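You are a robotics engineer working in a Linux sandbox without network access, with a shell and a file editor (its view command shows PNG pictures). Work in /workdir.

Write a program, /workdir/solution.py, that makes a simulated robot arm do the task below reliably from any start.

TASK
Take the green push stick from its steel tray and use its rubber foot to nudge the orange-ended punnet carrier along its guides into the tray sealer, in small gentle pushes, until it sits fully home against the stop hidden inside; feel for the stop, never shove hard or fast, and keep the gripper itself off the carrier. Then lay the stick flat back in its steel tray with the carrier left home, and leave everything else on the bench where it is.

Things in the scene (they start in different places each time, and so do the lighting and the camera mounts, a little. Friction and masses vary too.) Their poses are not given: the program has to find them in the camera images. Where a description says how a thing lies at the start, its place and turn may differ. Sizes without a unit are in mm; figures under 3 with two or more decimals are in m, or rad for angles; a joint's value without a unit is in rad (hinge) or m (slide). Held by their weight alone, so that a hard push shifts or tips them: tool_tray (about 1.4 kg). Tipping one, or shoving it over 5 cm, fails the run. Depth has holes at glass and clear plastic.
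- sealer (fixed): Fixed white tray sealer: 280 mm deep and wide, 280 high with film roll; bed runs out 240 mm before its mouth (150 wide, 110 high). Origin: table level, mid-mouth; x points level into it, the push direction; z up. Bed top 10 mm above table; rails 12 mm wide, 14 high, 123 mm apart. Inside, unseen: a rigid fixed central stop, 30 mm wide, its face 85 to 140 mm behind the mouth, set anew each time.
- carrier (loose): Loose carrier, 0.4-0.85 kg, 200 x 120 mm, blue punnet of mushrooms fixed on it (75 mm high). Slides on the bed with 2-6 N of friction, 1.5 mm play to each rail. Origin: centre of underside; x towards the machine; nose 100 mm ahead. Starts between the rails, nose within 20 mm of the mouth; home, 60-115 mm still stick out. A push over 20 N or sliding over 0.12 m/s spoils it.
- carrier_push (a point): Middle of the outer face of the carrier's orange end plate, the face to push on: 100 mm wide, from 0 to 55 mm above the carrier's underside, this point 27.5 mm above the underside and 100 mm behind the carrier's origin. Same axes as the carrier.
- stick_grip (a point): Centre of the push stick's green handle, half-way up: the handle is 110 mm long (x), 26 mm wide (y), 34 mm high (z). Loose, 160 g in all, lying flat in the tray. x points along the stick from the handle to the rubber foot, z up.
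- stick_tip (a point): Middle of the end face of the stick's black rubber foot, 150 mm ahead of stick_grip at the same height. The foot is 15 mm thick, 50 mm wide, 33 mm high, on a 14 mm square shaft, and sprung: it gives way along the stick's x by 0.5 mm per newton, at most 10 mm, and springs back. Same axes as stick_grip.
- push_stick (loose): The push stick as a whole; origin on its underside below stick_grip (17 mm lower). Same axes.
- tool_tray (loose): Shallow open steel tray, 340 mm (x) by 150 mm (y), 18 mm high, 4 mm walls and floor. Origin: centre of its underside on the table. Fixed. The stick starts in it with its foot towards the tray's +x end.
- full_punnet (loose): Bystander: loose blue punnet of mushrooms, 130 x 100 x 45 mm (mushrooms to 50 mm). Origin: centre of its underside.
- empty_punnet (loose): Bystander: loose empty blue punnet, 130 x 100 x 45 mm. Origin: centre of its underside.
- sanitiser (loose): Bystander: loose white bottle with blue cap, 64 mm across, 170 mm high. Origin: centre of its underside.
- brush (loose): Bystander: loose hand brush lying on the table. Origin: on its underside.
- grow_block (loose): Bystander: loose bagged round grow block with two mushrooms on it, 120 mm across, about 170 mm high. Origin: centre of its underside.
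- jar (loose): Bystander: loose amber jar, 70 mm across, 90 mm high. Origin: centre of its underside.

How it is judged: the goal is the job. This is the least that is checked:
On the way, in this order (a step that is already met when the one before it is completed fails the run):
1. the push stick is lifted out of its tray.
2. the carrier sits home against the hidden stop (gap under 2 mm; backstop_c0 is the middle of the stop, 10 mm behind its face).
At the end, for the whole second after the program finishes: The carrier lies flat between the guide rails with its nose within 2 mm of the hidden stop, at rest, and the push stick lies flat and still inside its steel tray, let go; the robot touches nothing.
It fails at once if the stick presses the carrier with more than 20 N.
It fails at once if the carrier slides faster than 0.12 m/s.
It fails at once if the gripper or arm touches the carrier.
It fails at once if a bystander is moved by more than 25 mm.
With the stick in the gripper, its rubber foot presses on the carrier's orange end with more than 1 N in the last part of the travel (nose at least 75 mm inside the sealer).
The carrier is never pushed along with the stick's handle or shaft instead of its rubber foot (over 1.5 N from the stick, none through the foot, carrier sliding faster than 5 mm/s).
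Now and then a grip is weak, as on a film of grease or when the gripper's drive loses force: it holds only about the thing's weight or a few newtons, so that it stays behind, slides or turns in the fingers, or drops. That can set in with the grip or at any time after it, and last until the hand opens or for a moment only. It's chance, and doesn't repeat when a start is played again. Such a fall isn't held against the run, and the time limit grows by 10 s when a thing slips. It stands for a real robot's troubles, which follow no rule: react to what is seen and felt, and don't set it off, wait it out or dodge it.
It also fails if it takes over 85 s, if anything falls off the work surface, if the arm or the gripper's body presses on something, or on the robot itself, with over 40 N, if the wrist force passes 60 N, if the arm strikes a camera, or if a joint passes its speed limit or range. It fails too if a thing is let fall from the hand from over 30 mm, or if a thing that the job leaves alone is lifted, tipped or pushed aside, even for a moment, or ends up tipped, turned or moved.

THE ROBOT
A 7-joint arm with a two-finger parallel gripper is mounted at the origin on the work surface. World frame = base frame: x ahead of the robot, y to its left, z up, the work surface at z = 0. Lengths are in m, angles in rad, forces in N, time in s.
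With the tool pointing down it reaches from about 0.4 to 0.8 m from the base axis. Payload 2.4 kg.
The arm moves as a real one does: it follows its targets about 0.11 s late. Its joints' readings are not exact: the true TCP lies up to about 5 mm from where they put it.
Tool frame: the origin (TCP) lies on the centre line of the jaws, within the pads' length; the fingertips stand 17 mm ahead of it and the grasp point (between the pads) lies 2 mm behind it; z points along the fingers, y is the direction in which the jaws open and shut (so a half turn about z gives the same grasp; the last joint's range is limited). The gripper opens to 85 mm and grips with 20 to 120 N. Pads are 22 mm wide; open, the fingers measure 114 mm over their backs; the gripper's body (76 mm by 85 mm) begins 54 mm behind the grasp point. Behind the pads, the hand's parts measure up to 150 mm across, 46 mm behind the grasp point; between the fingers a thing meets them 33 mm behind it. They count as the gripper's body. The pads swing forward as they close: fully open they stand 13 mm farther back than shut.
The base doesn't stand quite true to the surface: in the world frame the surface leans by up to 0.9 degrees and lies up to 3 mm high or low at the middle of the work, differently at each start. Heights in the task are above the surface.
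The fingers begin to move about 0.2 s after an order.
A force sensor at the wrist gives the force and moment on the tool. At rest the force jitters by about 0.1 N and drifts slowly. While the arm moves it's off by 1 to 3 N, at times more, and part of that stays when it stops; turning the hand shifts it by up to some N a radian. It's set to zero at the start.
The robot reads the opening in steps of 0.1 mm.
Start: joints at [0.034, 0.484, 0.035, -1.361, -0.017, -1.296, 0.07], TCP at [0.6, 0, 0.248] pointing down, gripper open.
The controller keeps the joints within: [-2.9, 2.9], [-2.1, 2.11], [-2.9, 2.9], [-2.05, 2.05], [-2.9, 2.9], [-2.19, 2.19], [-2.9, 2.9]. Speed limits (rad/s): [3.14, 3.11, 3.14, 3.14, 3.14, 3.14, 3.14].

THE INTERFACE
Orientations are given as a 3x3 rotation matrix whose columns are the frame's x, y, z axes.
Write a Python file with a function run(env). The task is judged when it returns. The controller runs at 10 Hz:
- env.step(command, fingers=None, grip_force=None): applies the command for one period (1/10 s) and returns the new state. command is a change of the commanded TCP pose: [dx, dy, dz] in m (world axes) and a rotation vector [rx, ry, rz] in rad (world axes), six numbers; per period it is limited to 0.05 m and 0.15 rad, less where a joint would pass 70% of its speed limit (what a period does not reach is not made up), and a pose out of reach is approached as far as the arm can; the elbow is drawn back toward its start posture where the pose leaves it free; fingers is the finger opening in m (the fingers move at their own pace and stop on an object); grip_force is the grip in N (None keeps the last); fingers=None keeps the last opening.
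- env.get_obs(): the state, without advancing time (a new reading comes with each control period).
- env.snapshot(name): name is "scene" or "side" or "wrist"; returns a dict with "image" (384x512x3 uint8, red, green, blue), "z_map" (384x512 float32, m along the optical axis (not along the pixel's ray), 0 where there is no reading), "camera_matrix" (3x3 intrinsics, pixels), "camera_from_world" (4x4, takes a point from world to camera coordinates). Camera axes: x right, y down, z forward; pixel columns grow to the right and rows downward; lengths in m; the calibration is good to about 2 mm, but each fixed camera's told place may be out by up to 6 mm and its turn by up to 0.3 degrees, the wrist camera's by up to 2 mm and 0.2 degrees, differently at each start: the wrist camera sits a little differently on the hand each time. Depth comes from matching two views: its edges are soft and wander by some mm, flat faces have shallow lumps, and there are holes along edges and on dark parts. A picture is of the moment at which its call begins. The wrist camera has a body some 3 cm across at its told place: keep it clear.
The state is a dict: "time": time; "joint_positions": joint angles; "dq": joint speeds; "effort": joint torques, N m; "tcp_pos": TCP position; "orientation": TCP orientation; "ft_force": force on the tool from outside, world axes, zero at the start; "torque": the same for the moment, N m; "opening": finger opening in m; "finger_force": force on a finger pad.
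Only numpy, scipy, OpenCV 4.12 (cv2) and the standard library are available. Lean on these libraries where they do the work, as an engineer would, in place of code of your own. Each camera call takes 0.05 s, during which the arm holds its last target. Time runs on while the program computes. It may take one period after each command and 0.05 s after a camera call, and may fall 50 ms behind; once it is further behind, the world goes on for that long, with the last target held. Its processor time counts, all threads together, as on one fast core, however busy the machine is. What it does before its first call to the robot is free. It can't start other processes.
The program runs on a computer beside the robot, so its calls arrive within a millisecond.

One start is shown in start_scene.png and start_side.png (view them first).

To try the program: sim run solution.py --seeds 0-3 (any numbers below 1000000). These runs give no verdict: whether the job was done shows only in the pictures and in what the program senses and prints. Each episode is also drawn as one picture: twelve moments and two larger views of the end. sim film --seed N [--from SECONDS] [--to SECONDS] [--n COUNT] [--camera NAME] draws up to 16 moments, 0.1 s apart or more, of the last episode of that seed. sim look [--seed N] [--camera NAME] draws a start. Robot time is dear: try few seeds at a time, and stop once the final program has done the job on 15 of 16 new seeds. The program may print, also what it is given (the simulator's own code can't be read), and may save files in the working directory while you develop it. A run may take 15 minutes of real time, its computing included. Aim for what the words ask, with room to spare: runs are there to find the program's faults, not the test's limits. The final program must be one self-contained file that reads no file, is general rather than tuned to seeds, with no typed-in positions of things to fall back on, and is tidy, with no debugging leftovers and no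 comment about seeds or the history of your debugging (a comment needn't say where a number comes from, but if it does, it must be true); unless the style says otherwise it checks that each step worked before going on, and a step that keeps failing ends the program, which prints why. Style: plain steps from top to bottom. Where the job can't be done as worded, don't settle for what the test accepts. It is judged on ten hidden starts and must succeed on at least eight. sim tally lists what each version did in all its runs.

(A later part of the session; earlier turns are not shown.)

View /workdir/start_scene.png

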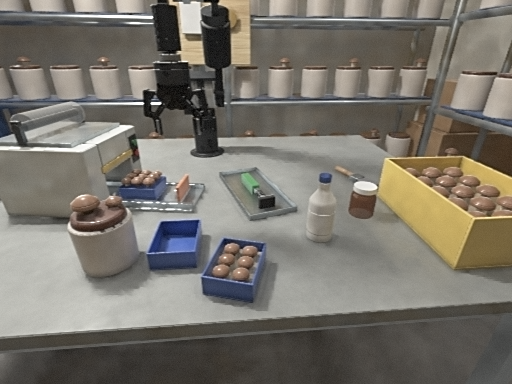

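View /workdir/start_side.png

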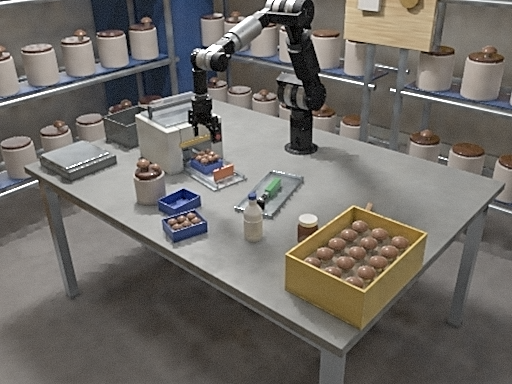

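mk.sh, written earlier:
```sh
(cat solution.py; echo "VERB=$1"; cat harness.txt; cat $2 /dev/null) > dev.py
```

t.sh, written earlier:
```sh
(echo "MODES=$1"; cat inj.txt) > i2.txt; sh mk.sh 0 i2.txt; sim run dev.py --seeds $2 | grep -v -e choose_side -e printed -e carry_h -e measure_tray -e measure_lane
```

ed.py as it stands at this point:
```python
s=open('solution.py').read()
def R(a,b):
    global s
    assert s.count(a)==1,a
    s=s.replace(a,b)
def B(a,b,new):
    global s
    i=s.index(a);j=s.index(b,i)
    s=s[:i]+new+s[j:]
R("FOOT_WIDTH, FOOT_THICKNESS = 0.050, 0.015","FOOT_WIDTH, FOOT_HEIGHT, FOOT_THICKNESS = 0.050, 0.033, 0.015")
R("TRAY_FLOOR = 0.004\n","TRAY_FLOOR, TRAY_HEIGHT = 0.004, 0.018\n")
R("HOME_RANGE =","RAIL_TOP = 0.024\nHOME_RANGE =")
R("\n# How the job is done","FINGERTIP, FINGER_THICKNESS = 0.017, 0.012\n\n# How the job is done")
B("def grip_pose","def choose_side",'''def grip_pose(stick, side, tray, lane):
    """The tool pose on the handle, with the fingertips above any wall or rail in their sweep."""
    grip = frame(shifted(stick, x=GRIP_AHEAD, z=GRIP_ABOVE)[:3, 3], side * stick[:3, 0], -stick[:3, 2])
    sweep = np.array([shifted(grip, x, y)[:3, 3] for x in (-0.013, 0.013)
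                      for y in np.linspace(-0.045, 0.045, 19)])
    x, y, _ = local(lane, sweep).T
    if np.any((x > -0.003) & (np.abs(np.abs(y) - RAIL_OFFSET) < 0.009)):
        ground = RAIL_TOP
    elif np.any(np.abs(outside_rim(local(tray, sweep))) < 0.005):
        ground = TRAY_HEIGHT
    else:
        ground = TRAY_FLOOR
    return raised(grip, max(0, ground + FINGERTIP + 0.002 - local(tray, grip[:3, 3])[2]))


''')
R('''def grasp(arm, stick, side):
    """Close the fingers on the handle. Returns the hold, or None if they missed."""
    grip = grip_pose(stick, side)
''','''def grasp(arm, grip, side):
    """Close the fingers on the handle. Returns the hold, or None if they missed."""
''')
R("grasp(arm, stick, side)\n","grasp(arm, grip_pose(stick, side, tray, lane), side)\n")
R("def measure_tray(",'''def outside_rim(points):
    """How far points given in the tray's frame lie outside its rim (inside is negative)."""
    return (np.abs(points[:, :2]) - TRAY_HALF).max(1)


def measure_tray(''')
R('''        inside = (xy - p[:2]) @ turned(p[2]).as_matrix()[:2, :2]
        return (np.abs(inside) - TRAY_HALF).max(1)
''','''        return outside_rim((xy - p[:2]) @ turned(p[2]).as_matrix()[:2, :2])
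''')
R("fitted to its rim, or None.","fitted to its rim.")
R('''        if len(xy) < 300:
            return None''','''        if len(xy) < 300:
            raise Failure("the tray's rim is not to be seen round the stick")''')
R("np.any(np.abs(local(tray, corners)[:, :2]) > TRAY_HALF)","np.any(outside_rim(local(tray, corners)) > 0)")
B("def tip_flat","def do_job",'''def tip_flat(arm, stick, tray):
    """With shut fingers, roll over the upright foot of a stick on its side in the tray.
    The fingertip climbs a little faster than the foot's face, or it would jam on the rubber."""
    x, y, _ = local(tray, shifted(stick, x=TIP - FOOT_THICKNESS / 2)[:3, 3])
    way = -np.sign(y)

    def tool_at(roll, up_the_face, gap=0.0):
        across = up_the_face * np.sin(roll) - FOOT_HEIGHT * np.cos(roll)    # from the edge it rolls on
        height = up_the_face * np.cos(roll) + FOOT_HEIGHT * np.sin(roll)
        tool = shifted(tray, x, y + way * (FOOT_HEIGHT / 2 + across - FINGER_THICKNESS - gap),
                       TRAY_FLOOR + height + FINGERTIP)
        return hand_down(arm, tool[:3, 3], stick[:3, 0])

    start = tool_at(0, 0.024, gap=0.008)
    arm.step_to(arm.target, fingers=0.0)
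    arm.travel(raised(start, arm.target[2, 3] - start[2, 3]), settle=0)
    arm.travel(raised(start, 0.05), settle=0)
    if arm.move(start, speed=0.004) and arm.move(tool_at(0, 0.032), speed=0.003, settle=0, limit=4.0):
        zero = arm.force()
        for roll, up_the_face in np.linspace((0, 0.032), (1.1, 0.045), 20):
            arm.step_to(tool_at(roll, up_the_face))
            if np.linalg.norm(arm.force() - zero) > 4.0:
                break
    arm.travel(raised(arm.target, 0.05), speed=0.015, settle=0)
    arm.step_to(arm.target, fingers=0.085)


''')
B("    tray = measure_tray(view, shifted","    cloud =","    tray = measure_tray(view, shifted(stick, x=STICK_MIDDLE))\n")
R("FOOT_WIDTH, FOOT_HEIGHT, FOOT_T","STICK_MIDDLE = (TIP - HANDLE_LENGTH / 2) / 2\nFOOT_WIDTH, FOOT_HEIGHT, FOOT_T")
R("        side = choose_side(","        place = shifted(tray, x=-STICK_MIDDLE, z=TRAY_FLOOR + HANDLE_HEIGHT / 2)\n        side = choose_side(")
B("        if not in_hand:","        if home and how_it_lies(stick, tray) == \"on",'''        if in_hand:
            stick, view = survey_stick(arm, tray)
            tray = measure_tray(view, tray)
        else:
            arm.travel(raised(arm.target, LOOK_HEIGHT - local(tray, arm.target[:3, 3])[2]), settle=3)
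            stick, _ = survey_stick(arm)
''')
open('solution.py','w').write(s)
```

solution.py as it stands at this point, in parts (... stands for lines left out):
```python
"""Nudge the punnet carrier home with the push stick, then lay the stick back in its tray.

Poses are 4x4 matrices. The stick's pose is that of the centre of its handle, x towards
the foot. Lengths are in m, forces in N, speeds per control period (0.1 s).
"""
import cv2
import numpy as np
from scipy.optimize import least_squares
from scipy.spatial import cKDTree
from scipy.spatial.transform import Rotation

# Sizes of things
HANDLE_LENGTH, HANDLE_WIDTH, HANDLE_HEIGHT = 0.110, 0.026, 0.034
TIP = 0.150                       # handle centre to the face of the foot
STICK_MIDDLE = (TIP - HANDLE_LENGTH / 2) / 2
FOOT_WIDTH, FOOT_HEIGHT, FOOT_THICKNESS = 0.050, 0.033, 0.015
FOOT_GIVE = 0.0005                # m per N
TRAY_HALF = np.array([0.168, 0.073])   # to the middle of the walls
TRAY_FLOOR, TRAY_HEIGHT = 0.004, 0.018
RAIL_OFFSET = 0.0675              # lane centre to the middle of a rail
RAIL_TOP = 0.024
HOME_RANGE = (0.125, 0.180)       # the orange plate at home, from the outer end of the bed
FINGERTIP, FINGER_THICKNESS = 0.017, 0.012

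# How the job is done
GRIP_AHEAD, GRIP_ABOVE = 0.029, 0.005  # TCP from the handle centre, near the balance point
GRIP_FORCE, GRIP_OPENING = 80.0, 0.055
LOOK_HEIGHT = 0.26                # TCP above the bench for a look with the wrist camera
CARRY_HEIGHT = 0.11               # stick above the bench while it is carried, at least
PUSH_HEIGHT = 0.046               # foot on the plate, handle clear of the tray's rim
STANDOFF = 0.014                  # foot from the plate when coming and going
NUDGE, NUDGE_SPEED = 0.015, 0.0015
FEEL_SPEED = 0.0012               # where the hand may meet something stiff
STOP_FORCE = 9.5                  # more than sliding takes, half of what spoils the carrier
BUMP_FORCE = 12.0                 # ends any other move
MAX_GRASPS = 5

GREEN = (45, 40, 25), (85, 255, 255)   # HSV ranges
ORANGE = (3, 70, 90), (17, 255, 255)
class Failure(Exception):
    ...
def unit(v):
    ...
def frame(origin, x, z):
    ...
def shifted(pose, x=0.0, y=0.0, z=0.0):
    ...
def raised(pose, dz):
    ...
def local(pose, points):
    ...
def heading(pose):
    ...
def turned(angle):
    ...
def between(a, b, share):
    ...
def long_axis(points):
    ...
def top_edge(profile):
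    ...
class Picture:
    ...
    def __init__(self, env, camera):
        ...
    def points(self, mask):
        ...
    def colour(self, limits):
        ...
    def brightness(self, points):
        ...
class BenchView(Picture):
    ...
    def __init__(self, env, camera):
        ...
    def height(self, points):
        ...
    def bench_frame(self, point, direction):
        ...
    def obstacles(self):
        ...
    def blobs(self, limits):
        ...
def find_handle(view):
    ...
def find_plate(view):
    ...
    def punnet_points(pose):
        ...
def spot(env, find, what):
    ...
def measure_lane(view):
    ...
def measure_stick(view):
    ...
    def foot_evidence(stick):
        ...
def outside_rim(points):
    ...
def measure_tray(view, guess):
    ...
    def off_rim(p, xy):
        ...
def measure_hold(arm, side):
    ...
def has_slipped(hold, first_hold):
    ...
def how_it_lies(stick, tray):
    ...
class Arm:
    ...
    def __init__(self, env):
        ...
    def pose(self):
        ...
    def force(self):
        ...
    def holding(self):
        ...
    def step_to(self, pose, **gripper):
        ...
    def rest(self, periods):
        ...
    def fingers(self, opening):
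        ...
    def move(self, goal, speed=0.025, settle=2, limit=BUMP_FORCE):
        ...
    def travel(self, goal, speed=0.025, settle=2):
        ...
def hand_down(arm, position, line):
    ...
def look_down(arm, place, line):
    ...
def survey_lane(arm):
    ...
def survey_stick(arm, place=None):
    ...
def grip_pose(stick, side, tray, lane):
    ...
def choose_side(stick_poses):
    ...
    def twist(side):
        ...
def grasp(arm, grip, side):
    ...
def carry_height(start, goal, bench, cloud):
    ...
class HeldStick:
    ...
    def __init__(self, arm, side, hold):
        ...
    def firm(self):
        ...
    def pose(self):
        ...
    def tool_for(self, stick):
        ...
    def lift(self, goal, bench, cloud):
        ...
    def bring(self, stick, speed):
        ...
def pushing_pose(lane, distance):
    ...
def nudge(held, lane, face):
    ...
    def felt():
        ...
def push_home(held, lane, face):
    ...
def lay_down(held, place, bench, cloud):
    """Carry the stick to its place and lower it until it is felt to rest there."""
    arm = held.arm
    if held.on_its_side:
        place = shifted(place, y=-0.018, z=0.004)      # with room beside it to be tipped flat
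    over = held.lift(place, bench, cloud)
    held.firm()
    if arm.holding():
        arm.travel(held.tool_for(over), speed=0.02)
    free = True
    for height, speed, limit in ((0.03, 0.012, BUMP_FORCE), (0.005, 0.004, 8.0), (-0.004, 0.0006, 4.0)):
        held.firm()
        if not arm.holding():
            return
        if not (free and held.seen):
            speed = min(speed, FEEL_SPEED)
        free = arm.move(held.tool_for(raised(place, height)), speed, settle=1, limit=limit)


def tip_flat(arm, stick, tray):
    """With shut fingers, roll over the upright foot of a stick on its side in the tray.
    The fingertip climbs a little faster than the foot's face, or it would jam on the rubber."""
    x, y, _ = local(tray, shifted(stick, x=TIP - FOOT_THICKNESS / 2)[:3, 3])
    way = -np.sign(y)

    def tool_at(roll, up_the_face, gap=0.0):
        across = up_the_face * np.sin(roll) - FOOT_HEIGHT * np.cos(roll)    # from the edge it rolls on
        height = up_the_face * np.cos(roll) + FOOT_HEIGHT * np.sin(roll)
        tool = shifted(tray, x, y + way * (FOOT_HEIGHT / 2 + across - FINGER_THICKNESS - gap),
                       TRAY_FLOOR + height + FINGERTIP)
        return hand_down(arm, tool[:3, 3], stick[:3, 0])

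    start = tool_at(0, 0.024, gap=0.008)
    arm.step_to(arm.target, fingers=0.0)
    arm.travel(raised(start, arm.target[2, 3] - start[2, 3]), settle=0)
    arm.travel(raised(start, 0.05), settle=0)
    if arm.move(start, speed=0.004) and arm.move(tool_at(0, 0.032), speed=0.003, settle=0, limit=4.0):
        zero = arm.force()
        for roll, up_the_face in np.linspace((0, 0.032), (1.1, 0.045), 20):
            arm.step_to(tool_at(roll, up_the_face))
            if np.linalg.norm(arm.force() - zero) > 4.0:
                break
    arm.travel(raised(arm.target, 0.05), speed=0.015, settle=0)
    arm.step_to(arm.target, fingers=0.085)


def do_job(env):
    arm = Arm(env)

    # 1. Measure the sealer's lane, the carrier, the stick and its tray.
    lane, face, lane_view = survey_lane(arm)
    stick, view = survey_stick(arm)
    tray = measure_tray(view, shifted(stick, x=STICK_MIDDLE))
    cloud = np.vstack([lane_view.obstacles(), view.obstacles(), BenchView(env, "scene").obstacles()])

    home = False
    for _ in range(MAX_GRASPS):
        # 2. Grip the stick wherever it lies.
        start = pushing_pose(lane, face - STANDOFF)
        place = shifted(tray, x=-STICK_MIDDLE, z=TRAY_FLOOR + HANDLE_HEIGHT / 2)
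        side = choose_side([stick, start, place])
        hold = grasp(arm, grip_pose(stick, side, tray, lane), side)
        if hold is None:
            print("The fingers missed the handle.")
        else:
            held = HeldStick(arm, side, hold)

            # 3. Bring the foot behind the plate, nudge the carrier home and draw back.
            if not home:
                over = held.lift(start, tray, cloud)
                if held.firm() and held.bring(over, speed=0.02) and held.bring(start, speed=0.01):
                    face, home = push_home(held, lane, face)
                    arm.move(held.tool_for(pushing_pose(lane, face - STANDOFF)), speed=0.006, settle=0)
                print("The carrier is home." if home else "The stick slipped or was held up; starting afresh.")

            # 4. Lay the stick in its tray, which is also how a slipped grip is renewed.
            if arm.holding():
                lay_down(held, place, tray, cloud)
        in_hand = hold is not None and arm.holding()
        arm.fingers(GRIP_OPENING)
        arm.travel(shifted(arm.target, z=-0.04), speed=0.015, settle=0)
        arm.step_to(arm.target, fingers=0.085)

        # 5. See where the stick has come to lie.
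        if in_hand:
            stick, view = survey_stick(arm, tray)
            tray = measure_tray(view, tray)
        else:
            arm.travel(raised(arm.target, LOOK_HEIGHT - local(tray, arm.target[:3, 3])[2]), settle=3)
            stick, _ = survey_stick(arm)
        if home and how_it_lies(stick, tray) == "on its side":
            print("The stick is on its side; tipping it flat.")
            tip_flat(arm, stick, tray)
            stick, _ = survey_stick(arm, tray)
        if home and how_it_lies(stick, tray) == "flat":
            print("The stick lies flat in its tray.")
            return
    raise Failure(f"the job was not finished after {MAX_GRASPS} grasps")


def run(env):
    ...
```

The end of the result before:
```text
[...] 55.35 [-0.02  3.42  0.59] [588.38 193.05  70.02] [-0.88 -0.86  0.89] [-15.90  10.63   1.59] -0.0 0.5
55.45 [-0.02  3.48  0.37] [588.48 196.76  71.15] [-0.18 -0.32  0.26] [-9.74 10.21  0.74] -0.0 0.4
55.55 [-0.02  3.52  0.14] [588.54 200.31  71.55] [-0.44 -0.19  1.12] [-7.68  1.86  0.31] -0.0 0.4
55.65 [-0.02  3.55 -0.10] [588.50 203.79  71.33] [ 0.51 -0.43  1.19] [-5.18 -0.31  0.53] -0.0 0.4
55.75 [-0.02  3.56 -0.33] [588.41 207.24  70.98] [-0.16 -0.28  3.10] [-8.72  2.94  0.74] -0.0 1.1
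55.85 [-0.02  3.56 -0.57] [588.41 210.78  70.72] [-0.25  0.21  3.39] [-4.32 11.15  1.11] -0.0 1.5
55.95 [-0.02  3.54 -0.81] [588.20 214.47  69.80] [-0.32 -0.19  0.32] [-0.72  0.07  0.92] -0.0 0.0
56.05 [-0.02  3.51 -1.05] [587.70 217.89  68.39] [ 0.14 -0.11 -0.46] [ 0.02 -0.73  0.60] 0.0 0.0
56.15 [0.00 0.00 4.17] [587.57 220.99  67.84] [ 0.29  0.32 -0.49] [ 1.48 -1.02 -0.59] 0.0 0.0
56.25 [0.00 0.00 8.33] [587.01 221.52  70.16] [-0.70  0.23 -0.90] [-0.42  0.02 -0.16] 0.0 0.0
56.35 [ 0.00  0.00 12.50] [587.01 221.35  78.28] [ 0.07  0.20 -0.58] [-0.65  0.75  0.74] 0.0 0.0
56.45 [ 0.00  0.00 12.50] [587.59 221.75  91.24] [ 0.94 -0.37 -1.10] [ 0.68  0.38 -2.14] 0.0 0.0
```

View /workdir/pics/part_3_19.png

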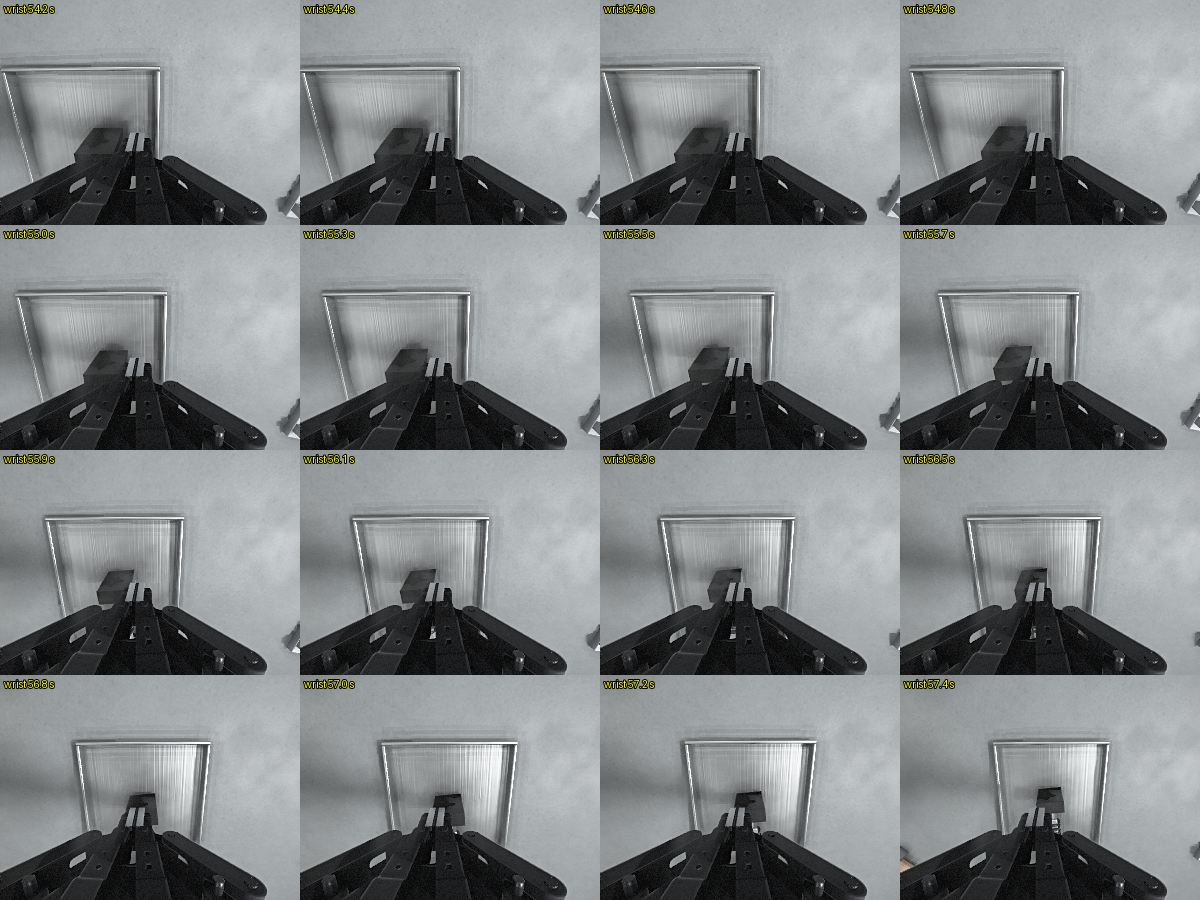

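```bash
cd /workdir; cat > ed.py <<'E'
s=open('solution.py').read()
def R(a,b):
    global s
    assert s.count(a)==1,a
    s=s.replace(a,b)
def B(a,b,new):
    global s
    i=s.index(a);j=s.index(b,i)
    s=s[:i]+new+s[j:]
R("FOOT_WIDTH, FOOT_HEIGHT, FOOT_THICKNESS = 0.050, 0.033, 0.015","FOOT_WIDTH, FOOT_THICKNESS = 0.050, 0.015")
R("FINGERTIP, FINGER_THICKNESS = 0.017, 0.012","FINGERTIP = 0.017                 # ahead of the TCP")
R("place = shifted(place, y=-0.018, z=0.004)      # with room beside it to be tipped flat","place = raised(place, 0.004)       # the upright foot touches down sooner")
B("def tip_flat","def do_job",'''def roll_flat(arm, stick):
    """Pinch the upright foot of a stick that lies on its side, turn it about the shaft
    well past its balance, and let it settle."""
    foot = shifted(stick, x=TIP - FOOT_THICKNESS / 2, z=(HANDLE_HEIGHT - HANDLE_WIDTH) / 2)
    across = hand_down(arm, foot[:3, 3], foot[:3, 1])[:3, 0]
    upright = frame(foot[:3, 3], across, -foot[:3, 2])

    def leaning(angle):
        pose = upright.copy()
        pose[:3, :3] = upright[:3, :3] @ Rotation.from_rotvec([0, angle, 0]).as_matrix()
        return shifted(pose, z=-FINGERTIP - 0.013)      # the fingertips stay clear of the shaft

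    pinch = leaning(-0.6)
    arm.step_to(arm.target, fingers=FOOT_THICKNESS + 0.018)
    arm.travel(raised(upright, arm.target[2, 3] - upright[2, 3]), settle=0)
    arm.travel(raised(pinch, 0.05), settle=0)
    if arm.move(raised(pinch, 0.012), speed=0.006, settle=1) and arm.move(pinch, FEEL_SPEED, limit=6.0):
        arm.fingers(0.0)
        for angle in np.linspace(-0.6, 0.6, 3):
            arm.move(raised(leaning(angle), 0.011), speed=0.005, settle=0)
        arm.rest(2)
        arm.fingers(FOOT_THICKNESS + 0.03)
    arm.travel(raised(arm.target, 0.05), speed=0.015, settle=0)
    arm.step_to(arm.target, fingers=0.085)


''')
R('''        if home and how_it_lies(stick, tray) == "on its side":
            print("The stick is on its side; tipping it flat.")
            tip_flat(arm, stick, tray)''','''        if home and in_hand and how_it_lies(stick, tray) == "on its side":
            print("The stick is on its side; rolling it flat.")
            roll_flat(arm, stick)''')
open('solution.py','w').write(s)
E
python3 ed.py; rm d/r*; sh t.sh "[('drop',2.4)]" 14 & sleep 8;  sh t.sh "[('drop',2.0)]" 18-19; wait
```

```text
seed 14: ran (63.13 s, 0.13 s of it while the program computed)
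  peaks (forces smoothed over 0.04 s; joint_speed as a share of its limit): {'wrist_N': 11.14, 'joint_speed': 0.48}
    MODE ('drop', 2.4)
    2.4 measure_stick [0.4431 0.2139 0.0173] yaw -2.1 pitch 0.2
    2.4 measure_tray [ 0.4913  0.2098 -0.0033] yaw 0.3 pitch 0.2
    7.2 grasp [-0.0305  0.      0.0045] yaw 0.0 pitch 0.1
    inject 9.1
    9.8 SLIP None open 0.035947 ff 0.0
    The stick slipped or was held up; starting afresh.
    9.8 SLIP None open 0.035947 ff 0.0
    11.4 SLIP None open 0.0 ff 0.0
    15.4 measure_stick [0.5765 0.2211 0.0127] yaw -76.4 pitch 3.6
    20.0 grasp [-0.0313  0.      0.0048] yaw 0.0 pitch -0.0
    40.5 push_home (np.float64(0.1614179509007884), True)
    The carrier is home.
    50.0 measure_stick [0.4452 0.2108 0.0129] yaw 0.5 pitch 3.9
    50.0 measure_tray [ 0.4903  0.2101 -0.0033] yaw 0.4 pitch 0.2
    The stick is on its side; rolling it flat.
    61.6 measure_stick [0.4483 0.2187 0.0174] yaw 1.1 pitch 0.4
    The stick lies flat in its tray.
    d/r1799218975545.pkl
seed 14 drawn, picture: /workdir/pics/film_32_14.png
1 run
seed 18: ran (54.25 s, 0.05 s of it while the program computed)
  peaks (forces smoothed over 0.04 s; joint_speed as a share of its limit): {'wrist_N': 12.11, 'joint_speed': 0.44}
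    MODE ('drop', 2.0)
    2.9 measure_stick [0.4877 0.3552 0.0203] yaw 160.7 pitch -0.3
    2.9 measure_tray [ 0.4346  0.3854 -0.001 ] yaw 163.7 pitch -0.5
    7.6 grasp [0.0276 0.     0.0052] yaw -180.0 pitch 0.6
    inject 9.05
    9.2 SLIP None open 0.0 ff 0.0
    The stick slipped or was held up; starting afresh.
    11.7 measure_stick [0.4878 0.3547 0.0204] yaw 160.8 pitch -0.3
    16.4 grasp [0.0271 0.     0.0056] yaw -180.0 pitch 0.2
    42.3 push_home (np.float64(0.17865274626157912), True)
    The carrier is home.
    52.9 measure_stick [0.4828 0.3712 0.0202] yaw 163.3 pitch -0.4
    52.9 measure_tray [ 0.4343  0.3852 -0.0011] yaw 163.7 pitch -0.5
    The stick lies flat in its tray.
    d/r1799218991183.pkl
seed 19: ran (63.7 s)
  peaks (forces smoothed over 0.04 s; joint_speed as a share of its limit): {'wrist_N': 11.47, 'joint_speed': 0.68}
    MODE ('drop', 2.0)
    3.0 measure_stick [0.3441 0.2654 0.0181] yaw 9.3 pitch 0.3
    3.0 measure_tray [ 0.3817  0.2701 -0.0026] yaw 4.1 pitch 0.4
    7.8 grasp [-0.03    0.      0.0058] yaw 0.0 pitch -0.2
    inject 9.25
    10.8 SLIP None open 0.0 ff 0.0
    The stick slipped or was held up; starting afresh.
    15.2 measure_stick [0.4077 0.2634 0.0133] yaw -38.7 pitch 3.5
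    20.6 grasp [-0.0306  0.      0.0201] yaw 0.0 pitch 0.4
    40.8 push_home (np.float64(0.14416156032504365), True)
    The carrier is home.
    50.9 measure_stick [0.3372 0.2684 0.0134] yaw 3.5 pitch 4.2
    50.9 measure_tray [ 0.3822  0.2696 -0.0027] yaw 4.1 pitch 0.4
    The stick is on its side; rolling it flat.
    62.4 measure_stick [0.3416 0.2646 0.0177] yaw 2.8 pitch 0.4
    The stick lies flat in its tray.
    d/r1799218985167.pkl
seed 18 drawn, picture: /workdir/pics/film_34_18.png
seed 19 drawn, picture: /workdir/pics/film_34_19.png
2 run
```

View /workdir/pics/film_34_19.png

```bash
cd /workdir; sim film --seed 19 --from 53 --to 61 --n 8 --camera scene; cat solution.py | sed -n '300,600p'
```

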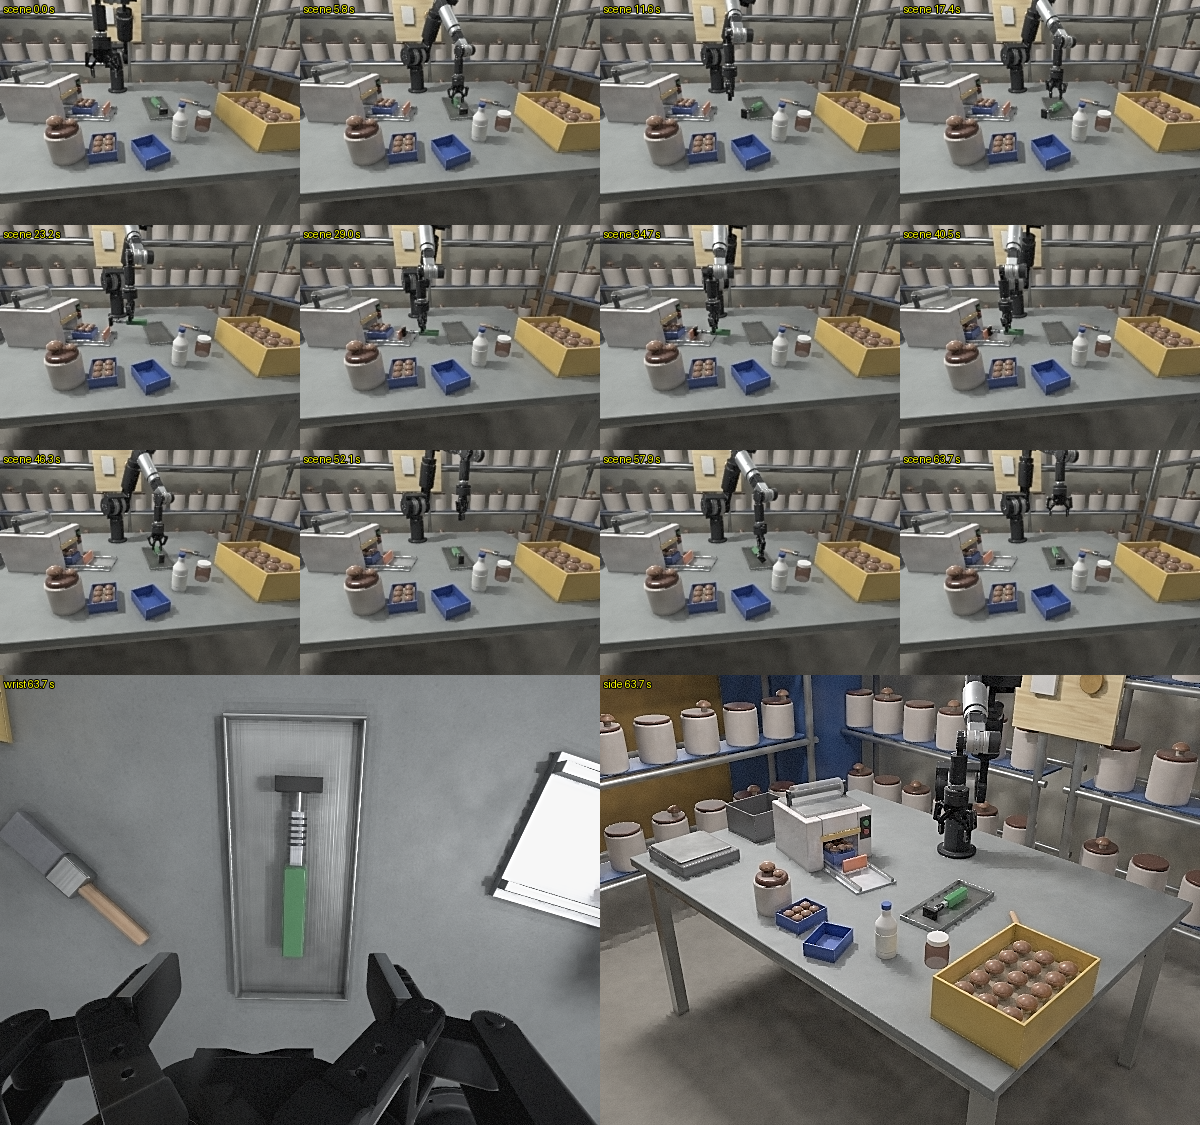

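```text
picture: /workdir/pics/part_4_19.png


def measure_tray(view, guess):
    """The frame on the bench under the tray's middle, fitted to its rim."""
    tray = view.bench_frame(guess[:3, 3], guess[:3, 0])
    raised_points = view.cloud[(view.heights > 0.008) & (view.heights < 0.021)]

    def off_rim(p, xy):
        return outside_rim((xy - p[:2]) @ turned(p[2]).as_matrix()[:2, :2])

    for band in (0.03, 0.015, 0.008):
        xy = local(tray, raised_points)[:, :2]
        xy = xy[np.abs(off_rim(np.zeros(3), xy)) < band]
        if len(xy) < 300:
            raise Failure("the tray's rim is not to be seen round the stick")
        p = least_squares(off_rim, np.zeros(3), args=(xy,), loss="cauchy", f_scale=0.004).x
        tray = view.bench_frame(shifted(tray, p[0], p[1])[:3, 3], turned(p[2]).apply(tray[:3, 0]))
    return tray


def measure_hold(arm, side):
    """The stick's pose in the tool frame, or None. side is 1 with the foot towards the
    wrist camera and -1 with it away; the handle's end on the camera's side is in view."""
    if abs(arm.state["opening"] - HANDLE_WIDTH) > 0.009:
        return None
    picture = Picture(arm.env, "wrist")
    picture.from_world = arm.camera_from_tool      # so that points come out in the tool frame
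    x, y, z = picture.points((picture.depth > 0.07) & (picture.depth < 0.2)).T
    profile = np.column_stack([x, z])[(np.abs(y) < 0.007) & (x > -0.04) & (z > -0.045 - x.clip(0) / 2)]
    at_pads = profile[(profile[:, 0] < 0.02) & (profile[:, 1] < 0.03)]
    if len(at_pads) < 300:
        return None
    point, along = top_edge(at_pads[::2])
    down = np.array([-along[1], along[0]])
    on_top = np.sort(((profile - point) @ along)[np.abs((profile - point) @ down) < 0.003])
    runs = np.split(on_top, np.flatnonzero(np.diff(on_top) > 0.004) + 1)
    end = np.percentile(max(runs, key=len), 99.5)
    centre = point + (end - HANDLE_LENGTH / 2) * along + HANDLE_HEIGHT / 2 * down
    return frame([centre[0], 0, centre[1]], side * np.array([along[0], 0, along[1]]), [0, 0, -1])


def has_slipped(hold, first_hold):
    return (hold is None or np.linalg.norm(hold[:3, 3] - first_hold[:3, 3]) > 0.003
            or hold[:3, 0] @ first_hold[:3, 0] < np.cos(0.05))


def how_it_lies(stick, tray):
    """In the tray the stick is "flat" or "on its side", where the upright foot props up the
    front of a lower handle. Anything else is "astray"."""
    corners = np.array([shifted(stick, x, y)[:3, 3] for x in (-HANDLE_LENGTH / 2, TIP)
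                        for y in (-FOOT_WIDTH / 2, FOOT_WIDTH / 2)])
    if np.any(outside_rim(local(tray, corners)) > 0):
        return "astray"
    too_high = local(tray, stick[:3, 3])[2] - TRAY_FLOOR - HANDLE_HEIGHT / 2
    slope = stick[:3, 0] @ tray[:3, 2]
    if abs(slope) < 0.03 and abs(too_high) < 0.004:
        return "flat"
    return "on its side" if 0.03 < slope < 0.09 and too_high < -0.002 else "astray"


# ---------------------------------------------------------------- moving

class Arm:
    """Moves to absolute tool poses through the controller's relative commands."""

    def __init__(self, env):
        self.env = env
        self.state = env.get_obs()
        self.target = self.pose()
        self.camera_from_tool = env.snapshot("wrist")["camera_from_world"] @ self.pose()

    def pose(self):
        pose = np.eye(4)
        pose[:3] = np.column_stack([self.state["orientation"], self.state["tcp_pos"]])
        return pose

    def force(self):
        return np.array(self.state["ft_force"])

    def holding(self):
        return self.state["opening"] > 0.008

    def step_to(self, pose, **gripper):
        turn = Rotation.from_matrix(pose[:3, :3] @ self.target[:3, :3].T).as_rotvec()
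        self.state = self.env.step([*pose[:3, 3] - self.target[:3, 3], *turn], **gripper)
        self.target = pose

    def rest(self, periods):
        for _ in range(periods):
            self.step_to(self.target)

    def fingers(self, opening):
        """Open or close, and wait until the fingers stand still."""
        self.step_to(self.target, fingers=opening, grip_force=GRIP_FORCE)
        self.rest(3)
        for _ in range(20):
            before = self.state["opening"]
            self.rest(1)
            if abs(self.state["opening"] - before) < 0.0003:
                break

    def move(self, goal, speed=0.025, settle=2, limit=BUMP_FORCE):
        """Move in a straight line. On meeting more than the force limit, stop and say False."""
        start, zero = self.target, self.force()
        angle = Rotation.from_matrix(goal[:3, :3] @ start[:3, :3].T).magnitude()
        angle = max(angle, abs(heading(goal) - heading(start)))
        count = 2 + int(np.ceil(max(np.linalg.norm(goal[:3, 3] - start[:3, 3]) / speed, angle / 0.12)))
        pace = np.minimum(3, np.minimum(np.arange(1, count + 1), np.arange(count, 0, -1)))
        for share in [*np.cumsum(pace) / pace.sum(), *[1.0] * settle]:
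            before = self.pose()
            self.step_to(between(start, goal, share))
            if np.linalg.norm(self.force() - zero) > limit:
                self.step_to(before)
                self.rest(2)
                return False
        return True

    def travel(self, goal, speed=0.025, settle=2):
        """A move on which nothing should be met."""
        if not self.move(goal, speed, settle, limit=2 * BUMP_FORCE):
            raise Failure("the arm met something in its way")


# ---------------------------------------------------------------- the steps of the job

def hand_down(arm, position, line):
    """The tool pointing down with its x axis along a line, the nearer way round that the
    last joint allows."""
    ways = [frame(position, [*sign * line[:2], 0], [0, 0, -1]) for sign in (1, -1)]
    return min((way for way in ways if way[:2, 0] @ unit(position[:2]) > -0.55),
               key=lambda way: abs(heading(way) - heading(arm.target)))


def look_down(arm, place, line):
    """Rise, bring the hand over a bench frame with the image's columns along a line, and look."""
    goal = hand_down(arm, place[:3, 3] + [0, 0, LOOK_HEIGHT], line)
    climb = goal[2, 3] - arm.target[2, 3]
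    if climb > 0.07:
        arm.travel(raised(arm.target, climb - 0.05), settle=0)
    arm.travel(goal, settle=3)
    return BenchView(arm.env, "wrist")


def survey_lane(arm):
    """Look at the bed from above, from another spot if glare or the fingers hide it."""
    plate = spot(arm.env, find_plate, "carrier's orange plate")
    for behind in (0.04, 0.12, 0.0):
        view = look_down(arm, shifted(plate, x=-behind), plate[:3, 1])
        found = measure_lane(view)
        if found is not None:
            return *found, view
    raise Failure("the carrier and its rails could not be measured")


def survey_stick(arm, place=None):
    """Look at the stick from above, from another spot if glare or the fingers hide it."""
    for aside in (0.0, 0.0, 0.09, -0.09):
        if place is None:
            place = spot(arm.env, find_handle, "stick's green handle")
        view = look_down(arm, shifted(place, y=aside), place[:3, 0])
        stick = measure_stick(view)
        if stick is not None:
            return stick, view
        place = None
    raise Failure("the stick could not be measured")


def grip_pose(stick, side, tray, lane):
    """The tool pose on the handle, with the fingertips above any wall or rail in their sweep."""
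    grip = frame(shifted(stick, x=GRIP_AHEAD, z=GRIP_ABOVE)[:3, 3], side * stick[:3, 0], -stick[:3, 2])
    sweep = np.array([shifted(grip, x, y)[:3, 3] for x in (-0.013, 0.013)
                      for y in np.linspace(-0.045, 0.045, 19)])
    x, y, _ = local(lane, sweep).T
    if np.any((x > -0.003) & (np.abs(np.abs(y) - RAIL_OFFSET) < 0.009)):
        ground = RAIL_TOP
    elif np.any(np.abs(outside_rim(local(tray, sweep))) < 0.005):
        ground = TRAY_HEIGHT
    else:
        ground = TRAY_FLOOR
    return raised(grip, max(0, ground + FINGERTIP + 0.002 - local(tray, grip[:3, 3])[2]))


def choose_side(stick_poses):
    """Which way round to grip so that the last joint turns least far at any of the poses."""
    def twist(side):
        return max(-side * pose[:2, 0] @ unit(pose[:2, 3]) for pose in stick_poses)
    return min((1, -1), key=twist)


def grasp(arm, grip, side):
    """Close the fingers on the handle. Returns the hold, or None if they missed."""
    arm.step_to(arm.target, fingers=GRIP_OPENING)
    above = raised(grip, arm.target[2, 3] - grip[2, 3])
    if abs(heading(above) - heading(arm.target)) > 0.5 or np.linalg.norm(local(above, arm.target[:3, 3])) > 0.05:
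        arm.travel(above, settle=0)
    arm.travel(shifted(grip, z=-0.06), settle=0)
    if not (arm.move(shifted(grip, z=-0.02), speed=0.008, settle=1)
            and arm.move(grip, speed=FEEL_SPEED, limit=6.0)):
        arm.move(shifted(arm.target, z=-0.004))
    arm.fingers(0.0)
    return measure_hold(arm, side)


def carry_height(start, goal, bench, cloud):
    """The height above the bench at which stick and hand clear all between two stick poses."""
    way = [between(start, goal, share) for share in np.linspace(0, 1, 12)]
    stick = [shifted(pose, x)[:2, 3] for pose in way for x in np.linspace(-0.055, TIP, 8)]
    hand = [shifted(pose, GRIP_AHEAD)[:2, 3] for pose in way]
    xy, heights = cloud[:, :2], local(bench, cloud)[:, 2]
    needed = np.concatenate([heights[cKDTree(stick).query(xy)[0] < 0.04] + 0.04,
                             heights[cKDTree(hand).query(xy)[0] < 0.095] - 0.02])
    return max(CARRY_HEIGHT, np.percentile(needed, 98)) if len(needed) > 20 else CARRY_HEIGHT


class HeldStick:
    """The stick in the gripper, watched by the wrist camera for slipping."""

    def __init__(self, arm, side, hold):
        self.arm, self.side = arm, side
        self.hold = self.first_hold = hold
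        self.seen = True
        self.on_its_side = arm.state["opening"] > (HANDLE_WIDTH + HANDLE_HEIGHT) / 2

    def firm(self):
        """Measure the hold again. True if it is still as it was gripped."""
        hold = measure_hold(self.arm, self.side)
        self.seen = hold is not None
        slipped = has_slipped(hold, self.first_hold)
        if slipped and self.seen:
            self.hold = hold
        return not slipped

    def pose(self):
        return self.arm.pose() @ self.hold

    def tool_for(self, stick):
        return stick @ np.linalg.inv(self.hold)

    def lift(self, goal, bench, cloud):
        """Lift the stick clear of all on the way to the goal. Returns the pose over the goal."""
        height = carry_height(self.pose(), goal, bench, cloud)
        climb = height - local(bench, self.pose()[:3, 3])[2]
        if climb > 0.01:
            self.arm.travel(raised(self.arm.target, climb), speed=0.015, settle=1)
        return raised(goal, height - local(bench, goal[:3, 3])[2])

    def bring(self, stick, speed):
        """Move the stick to a pose. True if it got there and is still firmly held."""
        return self.arm.move(self.tool_for(stick), speed) and self.firm()


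def pushing_pose(lane, distance):
    """The stick's pose with the face of its foot at this distance along the lane."""
    return shifted(lane, x=distance - TIP, z=PUSH_HEIGHT)


def nudge(held, lane, face):
    """One small push from just behind the plate's face, ending with the foot drawn clear.
    Returns where the face is now and whether it met something firm; None if the stick slips."""
    arm = held.arm
    zero = arm.force()
    distance = local(lane, (arm.target @ held.hold)[:3, 3])[0] + TIP

    def felt():
        push = (zero - arm.force()) @ lane[:3, 0]
        return local(lane, held.pose()[:3, 3])[0] + TIP - push * FOOT_GIVE, push >= STOP_FORCE

    for period in range(1, 40):
        distance += NUDGE_SPEED
        arm.step_to(held.tool_for(pushing_pose(lane, distance)))
        reached, blocked = felt()
        if blocked or reached > face + NUDGE - NUDGE_SPEED:
            break
        if period % 5 == 0 and not held.firm():
            return None
    if not blocked:
        arm.rest(1)
        reached, blocked = felt()
    clear = reached - 0.002
    arm.step_to(held.tool_for(pushing_pose(lane, (distance + clear) / 2)))
    arm.step_to(held.tool_for(pushing_pose(lane, clear)))
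    arm.rest(2)
    return (reached, blocked) if held.firm() else None


def push_home(held, lane, face):
    """Nudge until the carrier is felt to stop twice in the same place, or the stick slips.
    Returns where the plate's face is known to have got to, and whether that is home."""
    was_blocked, jams = False, 0
    while face < HOME_RANGE[1] + 0.025:
        result = nudge(held, lane, face)
        if result is None:
            return face, False
        reached, blocked = result
        if blocked and was_blocked and abs(reached - face) < 0.001:
            if reached > HOME_RANGE[0] - 0.010:
                return reached, True
            jams += 1
            if jams == 3:
                raise Failure("the carrier is stuck short of where the stop can be")
        face, was_blocked = reached, blocked
```

View /workdir/pics/part_4_19.png

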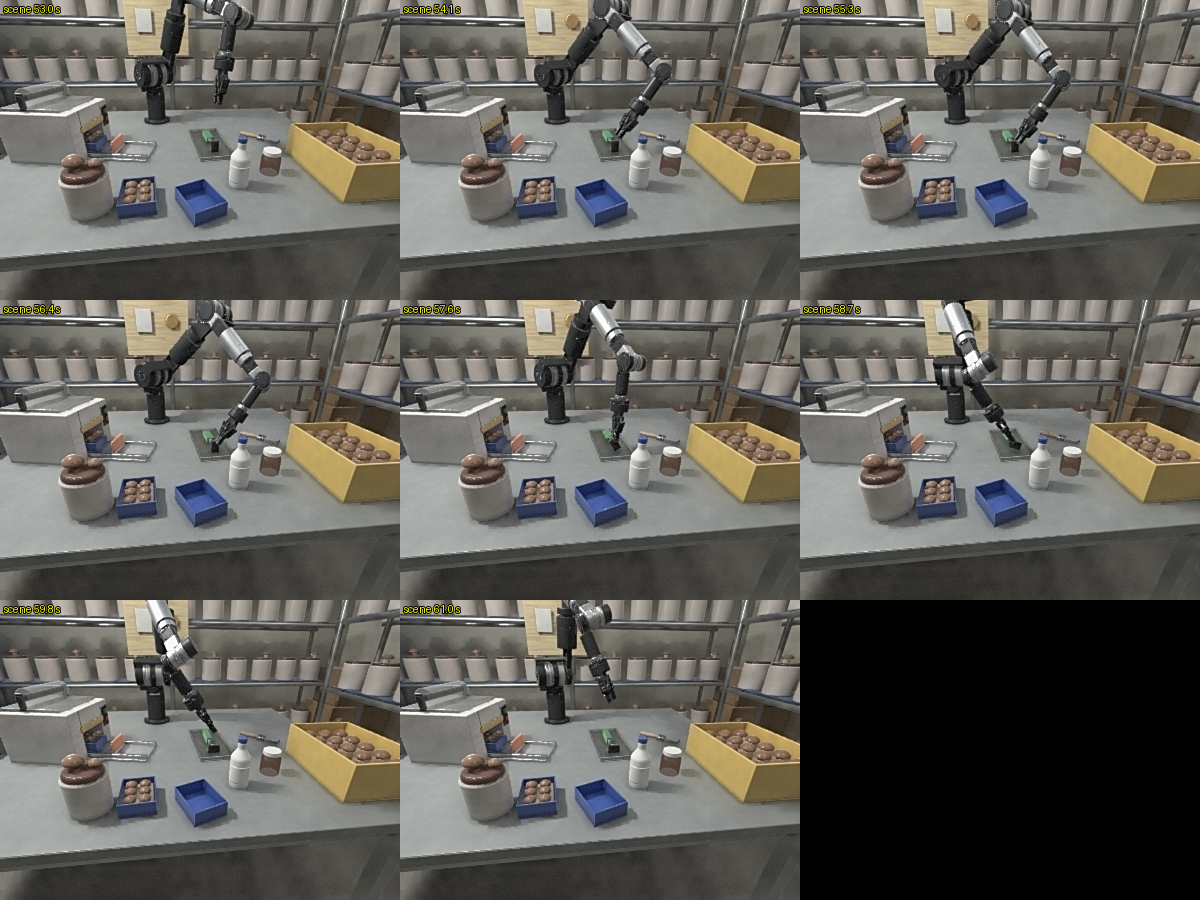

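```bash
cd /workdir; cat > ed.py <<'E'
s=open('solution.py').read()
def R(a,b):
    global s
    assert s.count(a)==1,a
    s=s.replace(a,b)
R("angle / 0.12)))","angle / TURN_SPEED)))")
R("FEEL_SPEED = ","TURN_SPEED = 0.1\nFEEL_SPEED = ")
R("""    arm.travel(goal, settle=3)
""","""    arm.travel(goal, settle=3)
    if not np.allclose(arm.pose()[:3, :3], goal[:3, :3], atol=0.015) or (
            np.linalg.norm(local(goal, arm.pose()[:3, 3])) > 0.004):
        arm.target = arm.pose()         # the controller cut a command short and does not make it up
""")
R("""        for angle in np.linspace(-0.6, 0.6, 3):
            arm.move(raised(leaning(angle), 0.011), speed=0.005, settle=0)
""","""        for angle in (-0.6, 0.0, 0.6):
            if not arm.move(raised(leaning(angle), 0.011), speed=0.005, settle=0):
                break
""")
R("""Poses are 4x4 matrices. The stick's pose is that of the centre of its handle, x towards
the foot. Lengths are in m, forces in N, speeds per control period (0.1 s).""","""The job itself is do_job, at the end of the file. Poses are 4x4 matrices; the stick's is that
of the centre of its handle, x towards the foot. Lengths are in m, angles in rad, forces in N,
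speeds per control period (0.1 s).""")
open('solution.py','w').write(s)
E
python3 ed.py; rm d/r*; cat > inj2.txt <<'E'
_ph=push_home
def push_home(*a):
    r=_ph(*a)
    if r[1] and 'home' not in _st: _st['home']=_w.o['time']
    return r
_st={}
def INJECT(s,f,g):
    t=s.o['time']
    if 'home' in _st and 'done' not in _st:
        if 't0' not in _st and t>_st['home']+WHEN: _st['t0']=t; print('inject',t); return 0.029,20
        if 't0' in _st and t>_st['t0']+0.4: _st['done']=1; return 0.0,80
    return f,g
E
for a in "1.9 22-23" "2.8 24-25"; do set -- $a; (echo WHEN=$1; cat inj2.txt)>i2.txt; sh mk.sh 0 i2.txt; sim run dev.py --seeds $2 | grep -v -e choose_side -e printed -e carry_h -e measure_lane; done; sed -n '/^def lay_down/,$p' solution.py
```

```text
seed 22: ran (52.65 s)
  peaks (forces smoothed over 0.04 s; joint_speed as a share of its limit): {'wrist_N': 11.76, 'joint_speed': 0.25}
    2.7 measure_stick [0.4247 0.3165 0.0156] yaw 16.3 pitch -0.7
    2.7 measure_tray [ 0.4586  0.3347 -0.0058] yaw 10.5 pitch -0.6
    7.3 grasp [-0.0323  0.      0.0047] yaw 0.0 pitch 0.1
    30.6 push_home (np.float64(0.15195028034737976), True)
    The carrier is home.
    inject 32.55
    34.1 SLIP None open 0.0 ff 0.0
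    38.0 measure_stick [0.4917 0.1936 0.0147] yaw -50.1 pitch 3.0
    42.6 grasp [-0.0311  0.      0.0045] yaw 0.0 pitch 0.1
    51.3 measure_stick [0.4143 0.3271 0.0157] yaw 10.3 pitch -0.5
    51.3 measure_tray [ 0.4586  0.3348 -0.0058] yaw 10.5 pitch -0.6
    The stick lies flat in its tray.
    d/r1799219097826.pkl
seed 23: ran (52.58 s, 0.12 s of it while the program computed)
  peaks (forces smoothed over 0.04 s; joint_speed as a share of its limit): {'wrist_N': 13.48, 'joint_speed': 0.18}
    3.4 measure_stick [0.3798 0.3308 0.0208] yaw -0.2 pitch 0.0
    3.4 measure_tray [0.4112 0.3227 0.    ] yaw -3.7 pitch 0.0
    8.1 grasp [-0.0306  0.      0.005 ] yaw 0.0 pitch 0.2
    29.1 push_home (np.float64(0.1618442652908744), True)
    The carrier is home.
    inject 31.05
    33.1 SLIP None open 0.0 ff 0.0
    37.2 measure_stick [0.4637 0.0634 0.0225] yaw -74.8 pitch 3.5
    42.0 grasp [-0.0305  0.      0.0052] yaw 0.0 pitch 0.1
    51.1 measure_stick [0.3661 0.3272 0.0209] yaw -3.9 pitch -0.1
    51.1 measure_tray [0.4108 0.3226 0.0001] yaw -3.8 pitch 0.0
    The stick lies flat in its tray.
    d/r1799219096869.pkl
seed 22 drawn, picture: /workdir/pics/film_36_22.png
seed 23 drawn, picture: /workdir/pics/film_36_23.png
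2 run
seed 24: ran (42.88 s, 0.07 s of it while the program computed)
  peaks (forces smoothed over 0.04 s; joint_speed as a share of its limit): {'wrist_N': 11.05, 'joint_speed': 0.22}
    2.9 measure_stick [0.4211 0.2798 0.0204] yaw -0.4 pitch 0.3
    2.9 measure_tray [0.4785 0.2888 0.0001] yaw 3.5 pitch 0.4
    7.7 grasp [-0.0315  0.      0.0073] yaw 0.0 pitch 0.4
    28.6 push_home (np.float64(0.1611160648454721), True)
    The carrier is home.
    inject 31.45
    32.0 SLIP None open 0.029046 ff 0.0
    38.3 SLIP None open 0.0 ff 0.0
    41.5 measure_stick [0.4562 0.2832 0.0206] yaw -0.8 pitch 0.6
    The stick lies flat in its tray.
    d/r1799219148963.pkl
seed 25: ran (67.55 s)
  peaks (forces smoothed over 0.04 s; joint_speed as a share of its limit): {'wrist_N': 11.68, 'joint_speed': 0.57}
    3.0 measure_stick [0.3712 0.3721 0.0215] yaw 0.3 pitch -0.7
    3.0 measure_tray [0.3995 0.3641 0.0002] yaw 1.6 pitch -0.8
    7.7 grasp [-0.0311  0.      0.0065] yaw 0.0 pitch 0.3
    27.5 push_home (np.float64(0.1290658221650412), True)
    The carrier is home.
    inject 30.4
    31.1 SLIP None open 0.015656 ff 0.0
    37.4 SLIP None open 0.0 ff 0.0
    41.0 measure_stick [0.4045 0.3939 0.0164] yaw -24.5 pitch 3.1
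    45.5 grasp [-0.0318  0.      0.0064] yaw 0.0 pitch 0.4
    54.0 measure_stick [0.355  0.3648 0.0171] yaw 2.7 pitch 2.8
    54.0 measure_tray [0.3997 0.3642 0.0002] yaw 1.5 pitch -0.8
    The stick is on its side; rolling it flat.
    66.2 measure_stick [0.3598 0.3629 0.0215] yaw 2.0 pitch -0.7
    The stick lies flat in its tray.
    d/r1799219175505.pkl
seed 24 drawn, picture: /workdir/pics/film_38_24.png
seed 25 drawn, picture: /workdir/pics/film_38_25.png
2 run
def lay_down(held, place, bench, cloud):
    """Carry the stick to its place and lower it until it is felt to rest there."""
    arm = held.arm
    if held.on_its_side:
        place = raised(place, 0.004)       # the upright foot touches down sooner
    over = held.lift(place, bench, cloud)
    held.firm()
    if arm.holding():
        arm.travel(held.tool_for(over), speed=0.02)
    free = True
    for height, speed, limit in ((0.03, 0.012, BUMP_FORCE), (0.005, 0.004, 8.0), (-0.004, 0.0006, 4.0)):
        held.firm()
        if not arm.holding():
            return
        if not (free and held.seen):
            speed = min(speed, FEEL_SPEED)
        free = arm.move(held.tool_for(raised(place, height)), speed, settle=1, limit=limit)


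def roll_flat(arm, stick):
    """Pinch the upright foot of a stick that lies on its side, turn it about the shaft
    well past its balance, and let it settle."""
    foot = shifted(stick, x=TIP - FOOT_THICKNESS / 2, z=(HANDLE_HEIGHT - HANDLE_WIDTH) / 2)
    across = hand_down(arm, foot[:3, 3], foot[:3, 1])[:3, 0]
    upright = frame(foot[:3, 3], across, -foot[:3, 2])

    def leaning(angle):
        pose = upright.copy()
        pose[:3, :3] = upright[:3, :3] @ Rotation.from_rotvec([0, angle, 0]).as_matrix()
        return shifted(pose, z=-FINGERTIP - 0.013)      # the fingertips stay clear of the shaft

    pinch = leaning(-0.6)
    arm.step_to(arm.target, fingers=FOOT_THICKNESS + 0.018)
    arm.travel(raised(upright, arm.target[2, 3] - upright[2, 3]), settle=0)
    arm.travel(raised(pinch, 0.05), settle=0)
    if arm.move(raised(pinch, 0.012), speed=0.006, settle=1) and arm.move(pinch, FEEL_SPEED, limit=6.0):
        arm.fingers(0.0)
        for angle in (-0.6, 0.0, 0.6):
            if not arm.move(raised(leaning(angle), 0.011), speed=0.005, settle=0):
                break
        arm.rest(2)
        arm.fingers(FOOT_THICKNESS + 0.03)
    arm.travel(raised(arm.target, 0.05), speed=0.015, settle=0)
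    arm.step_to(arm.target, fingers=0.085)


def do_job(env):
    arm = Arm(env)

    # 1. Measure the sealer's lane, the carrier, the stick and its tray.
    lane, face, lane_view = survey_lane(arm)
    stick, view = survey_stick(arm)
    tray = measure_tray(view, shifted(stick, x=STICK_MIDDLE))
    cloud = np.vstack([lane_view.obstacles(), view.obstacles(), BenchView(env, "scene").obstacles()])

    home = False
    for _ in range(MAX_GRASPS):
        # 2. Grip the stick wherever it lies.
        start = pushing_pose(lane, face - STANDOFF)
        place = shifted(tray, x=-STICK_MIDDLE, z=TRAY_FLOOR + HANDLE_HEIGHT / 2)
        side = choose_side([stick, start, place])
        hold = grasp(arm, grip_pose(stick, side, tray, lane), side)
        if hold is None:
            print("The fingers missed the handle.")
        else:
            held = HeldStick(arm, side, hold)

            # 3. Bring the foot behind the plate, nudge the carrier home and draw back.
            if not home:
                over = held.lift(start, tray, cloud)
                if held.firm() and held.bring(over, speed=0.02) and held.bring(start, speed=0.01):
                    face, home = push_home(held, lane, face)
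                    arm.move(held.tool_for(pushing_pose(lane, face - STANDOFF)), speed=0.006, settle=0)
                print("The carrier is home." if home else "The stick slipped or was held up; starting afresh.")

            # 4. Lay the stick in its tray, which is also how a slipped grip is renewed.
            if arm.holding():
                lay_down(held, place, tray, cloud)
        in_hand = hold is not None and arm.holding()
        arm.fingers(GRIP_OPENING)
        arm.travel(shifted(arm.target, z=-0.04), speed=0.015, settle=0)
        arm.step_to(arm.target, fingers=0.085)

        # 5. See where the stick has come to lie.
        if in_hand:
            stick, view = survey_stick(arm, tray)
            tray = measure_tray(view, tray)
        else:
            arm.travel(raised(arm.target, LOOK_HEIGHT - local(tray, arm.target[:3, 3])[2]), settle=3)
            stick, _ = survey_stick(arm)
        if home and in_hand and how_it_lies(stick, tray) == "on its side":
            print("The stick is on its side; rolling it flat.")
            roll_flat(arm, stick)
            stick, _ = survey_stick(arm, tray)
        if home and how_it_lies(stick, tray) == "flat":
            print("The stick lies flat in its tray.")
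            return
    raise Failure(f"the job was not finished after {MAX_GRASPS} grasps")


def run(env):
    try:
        do_job(env)
    except Failure as failure:
        print(f"Stopped: {failure}.")
```

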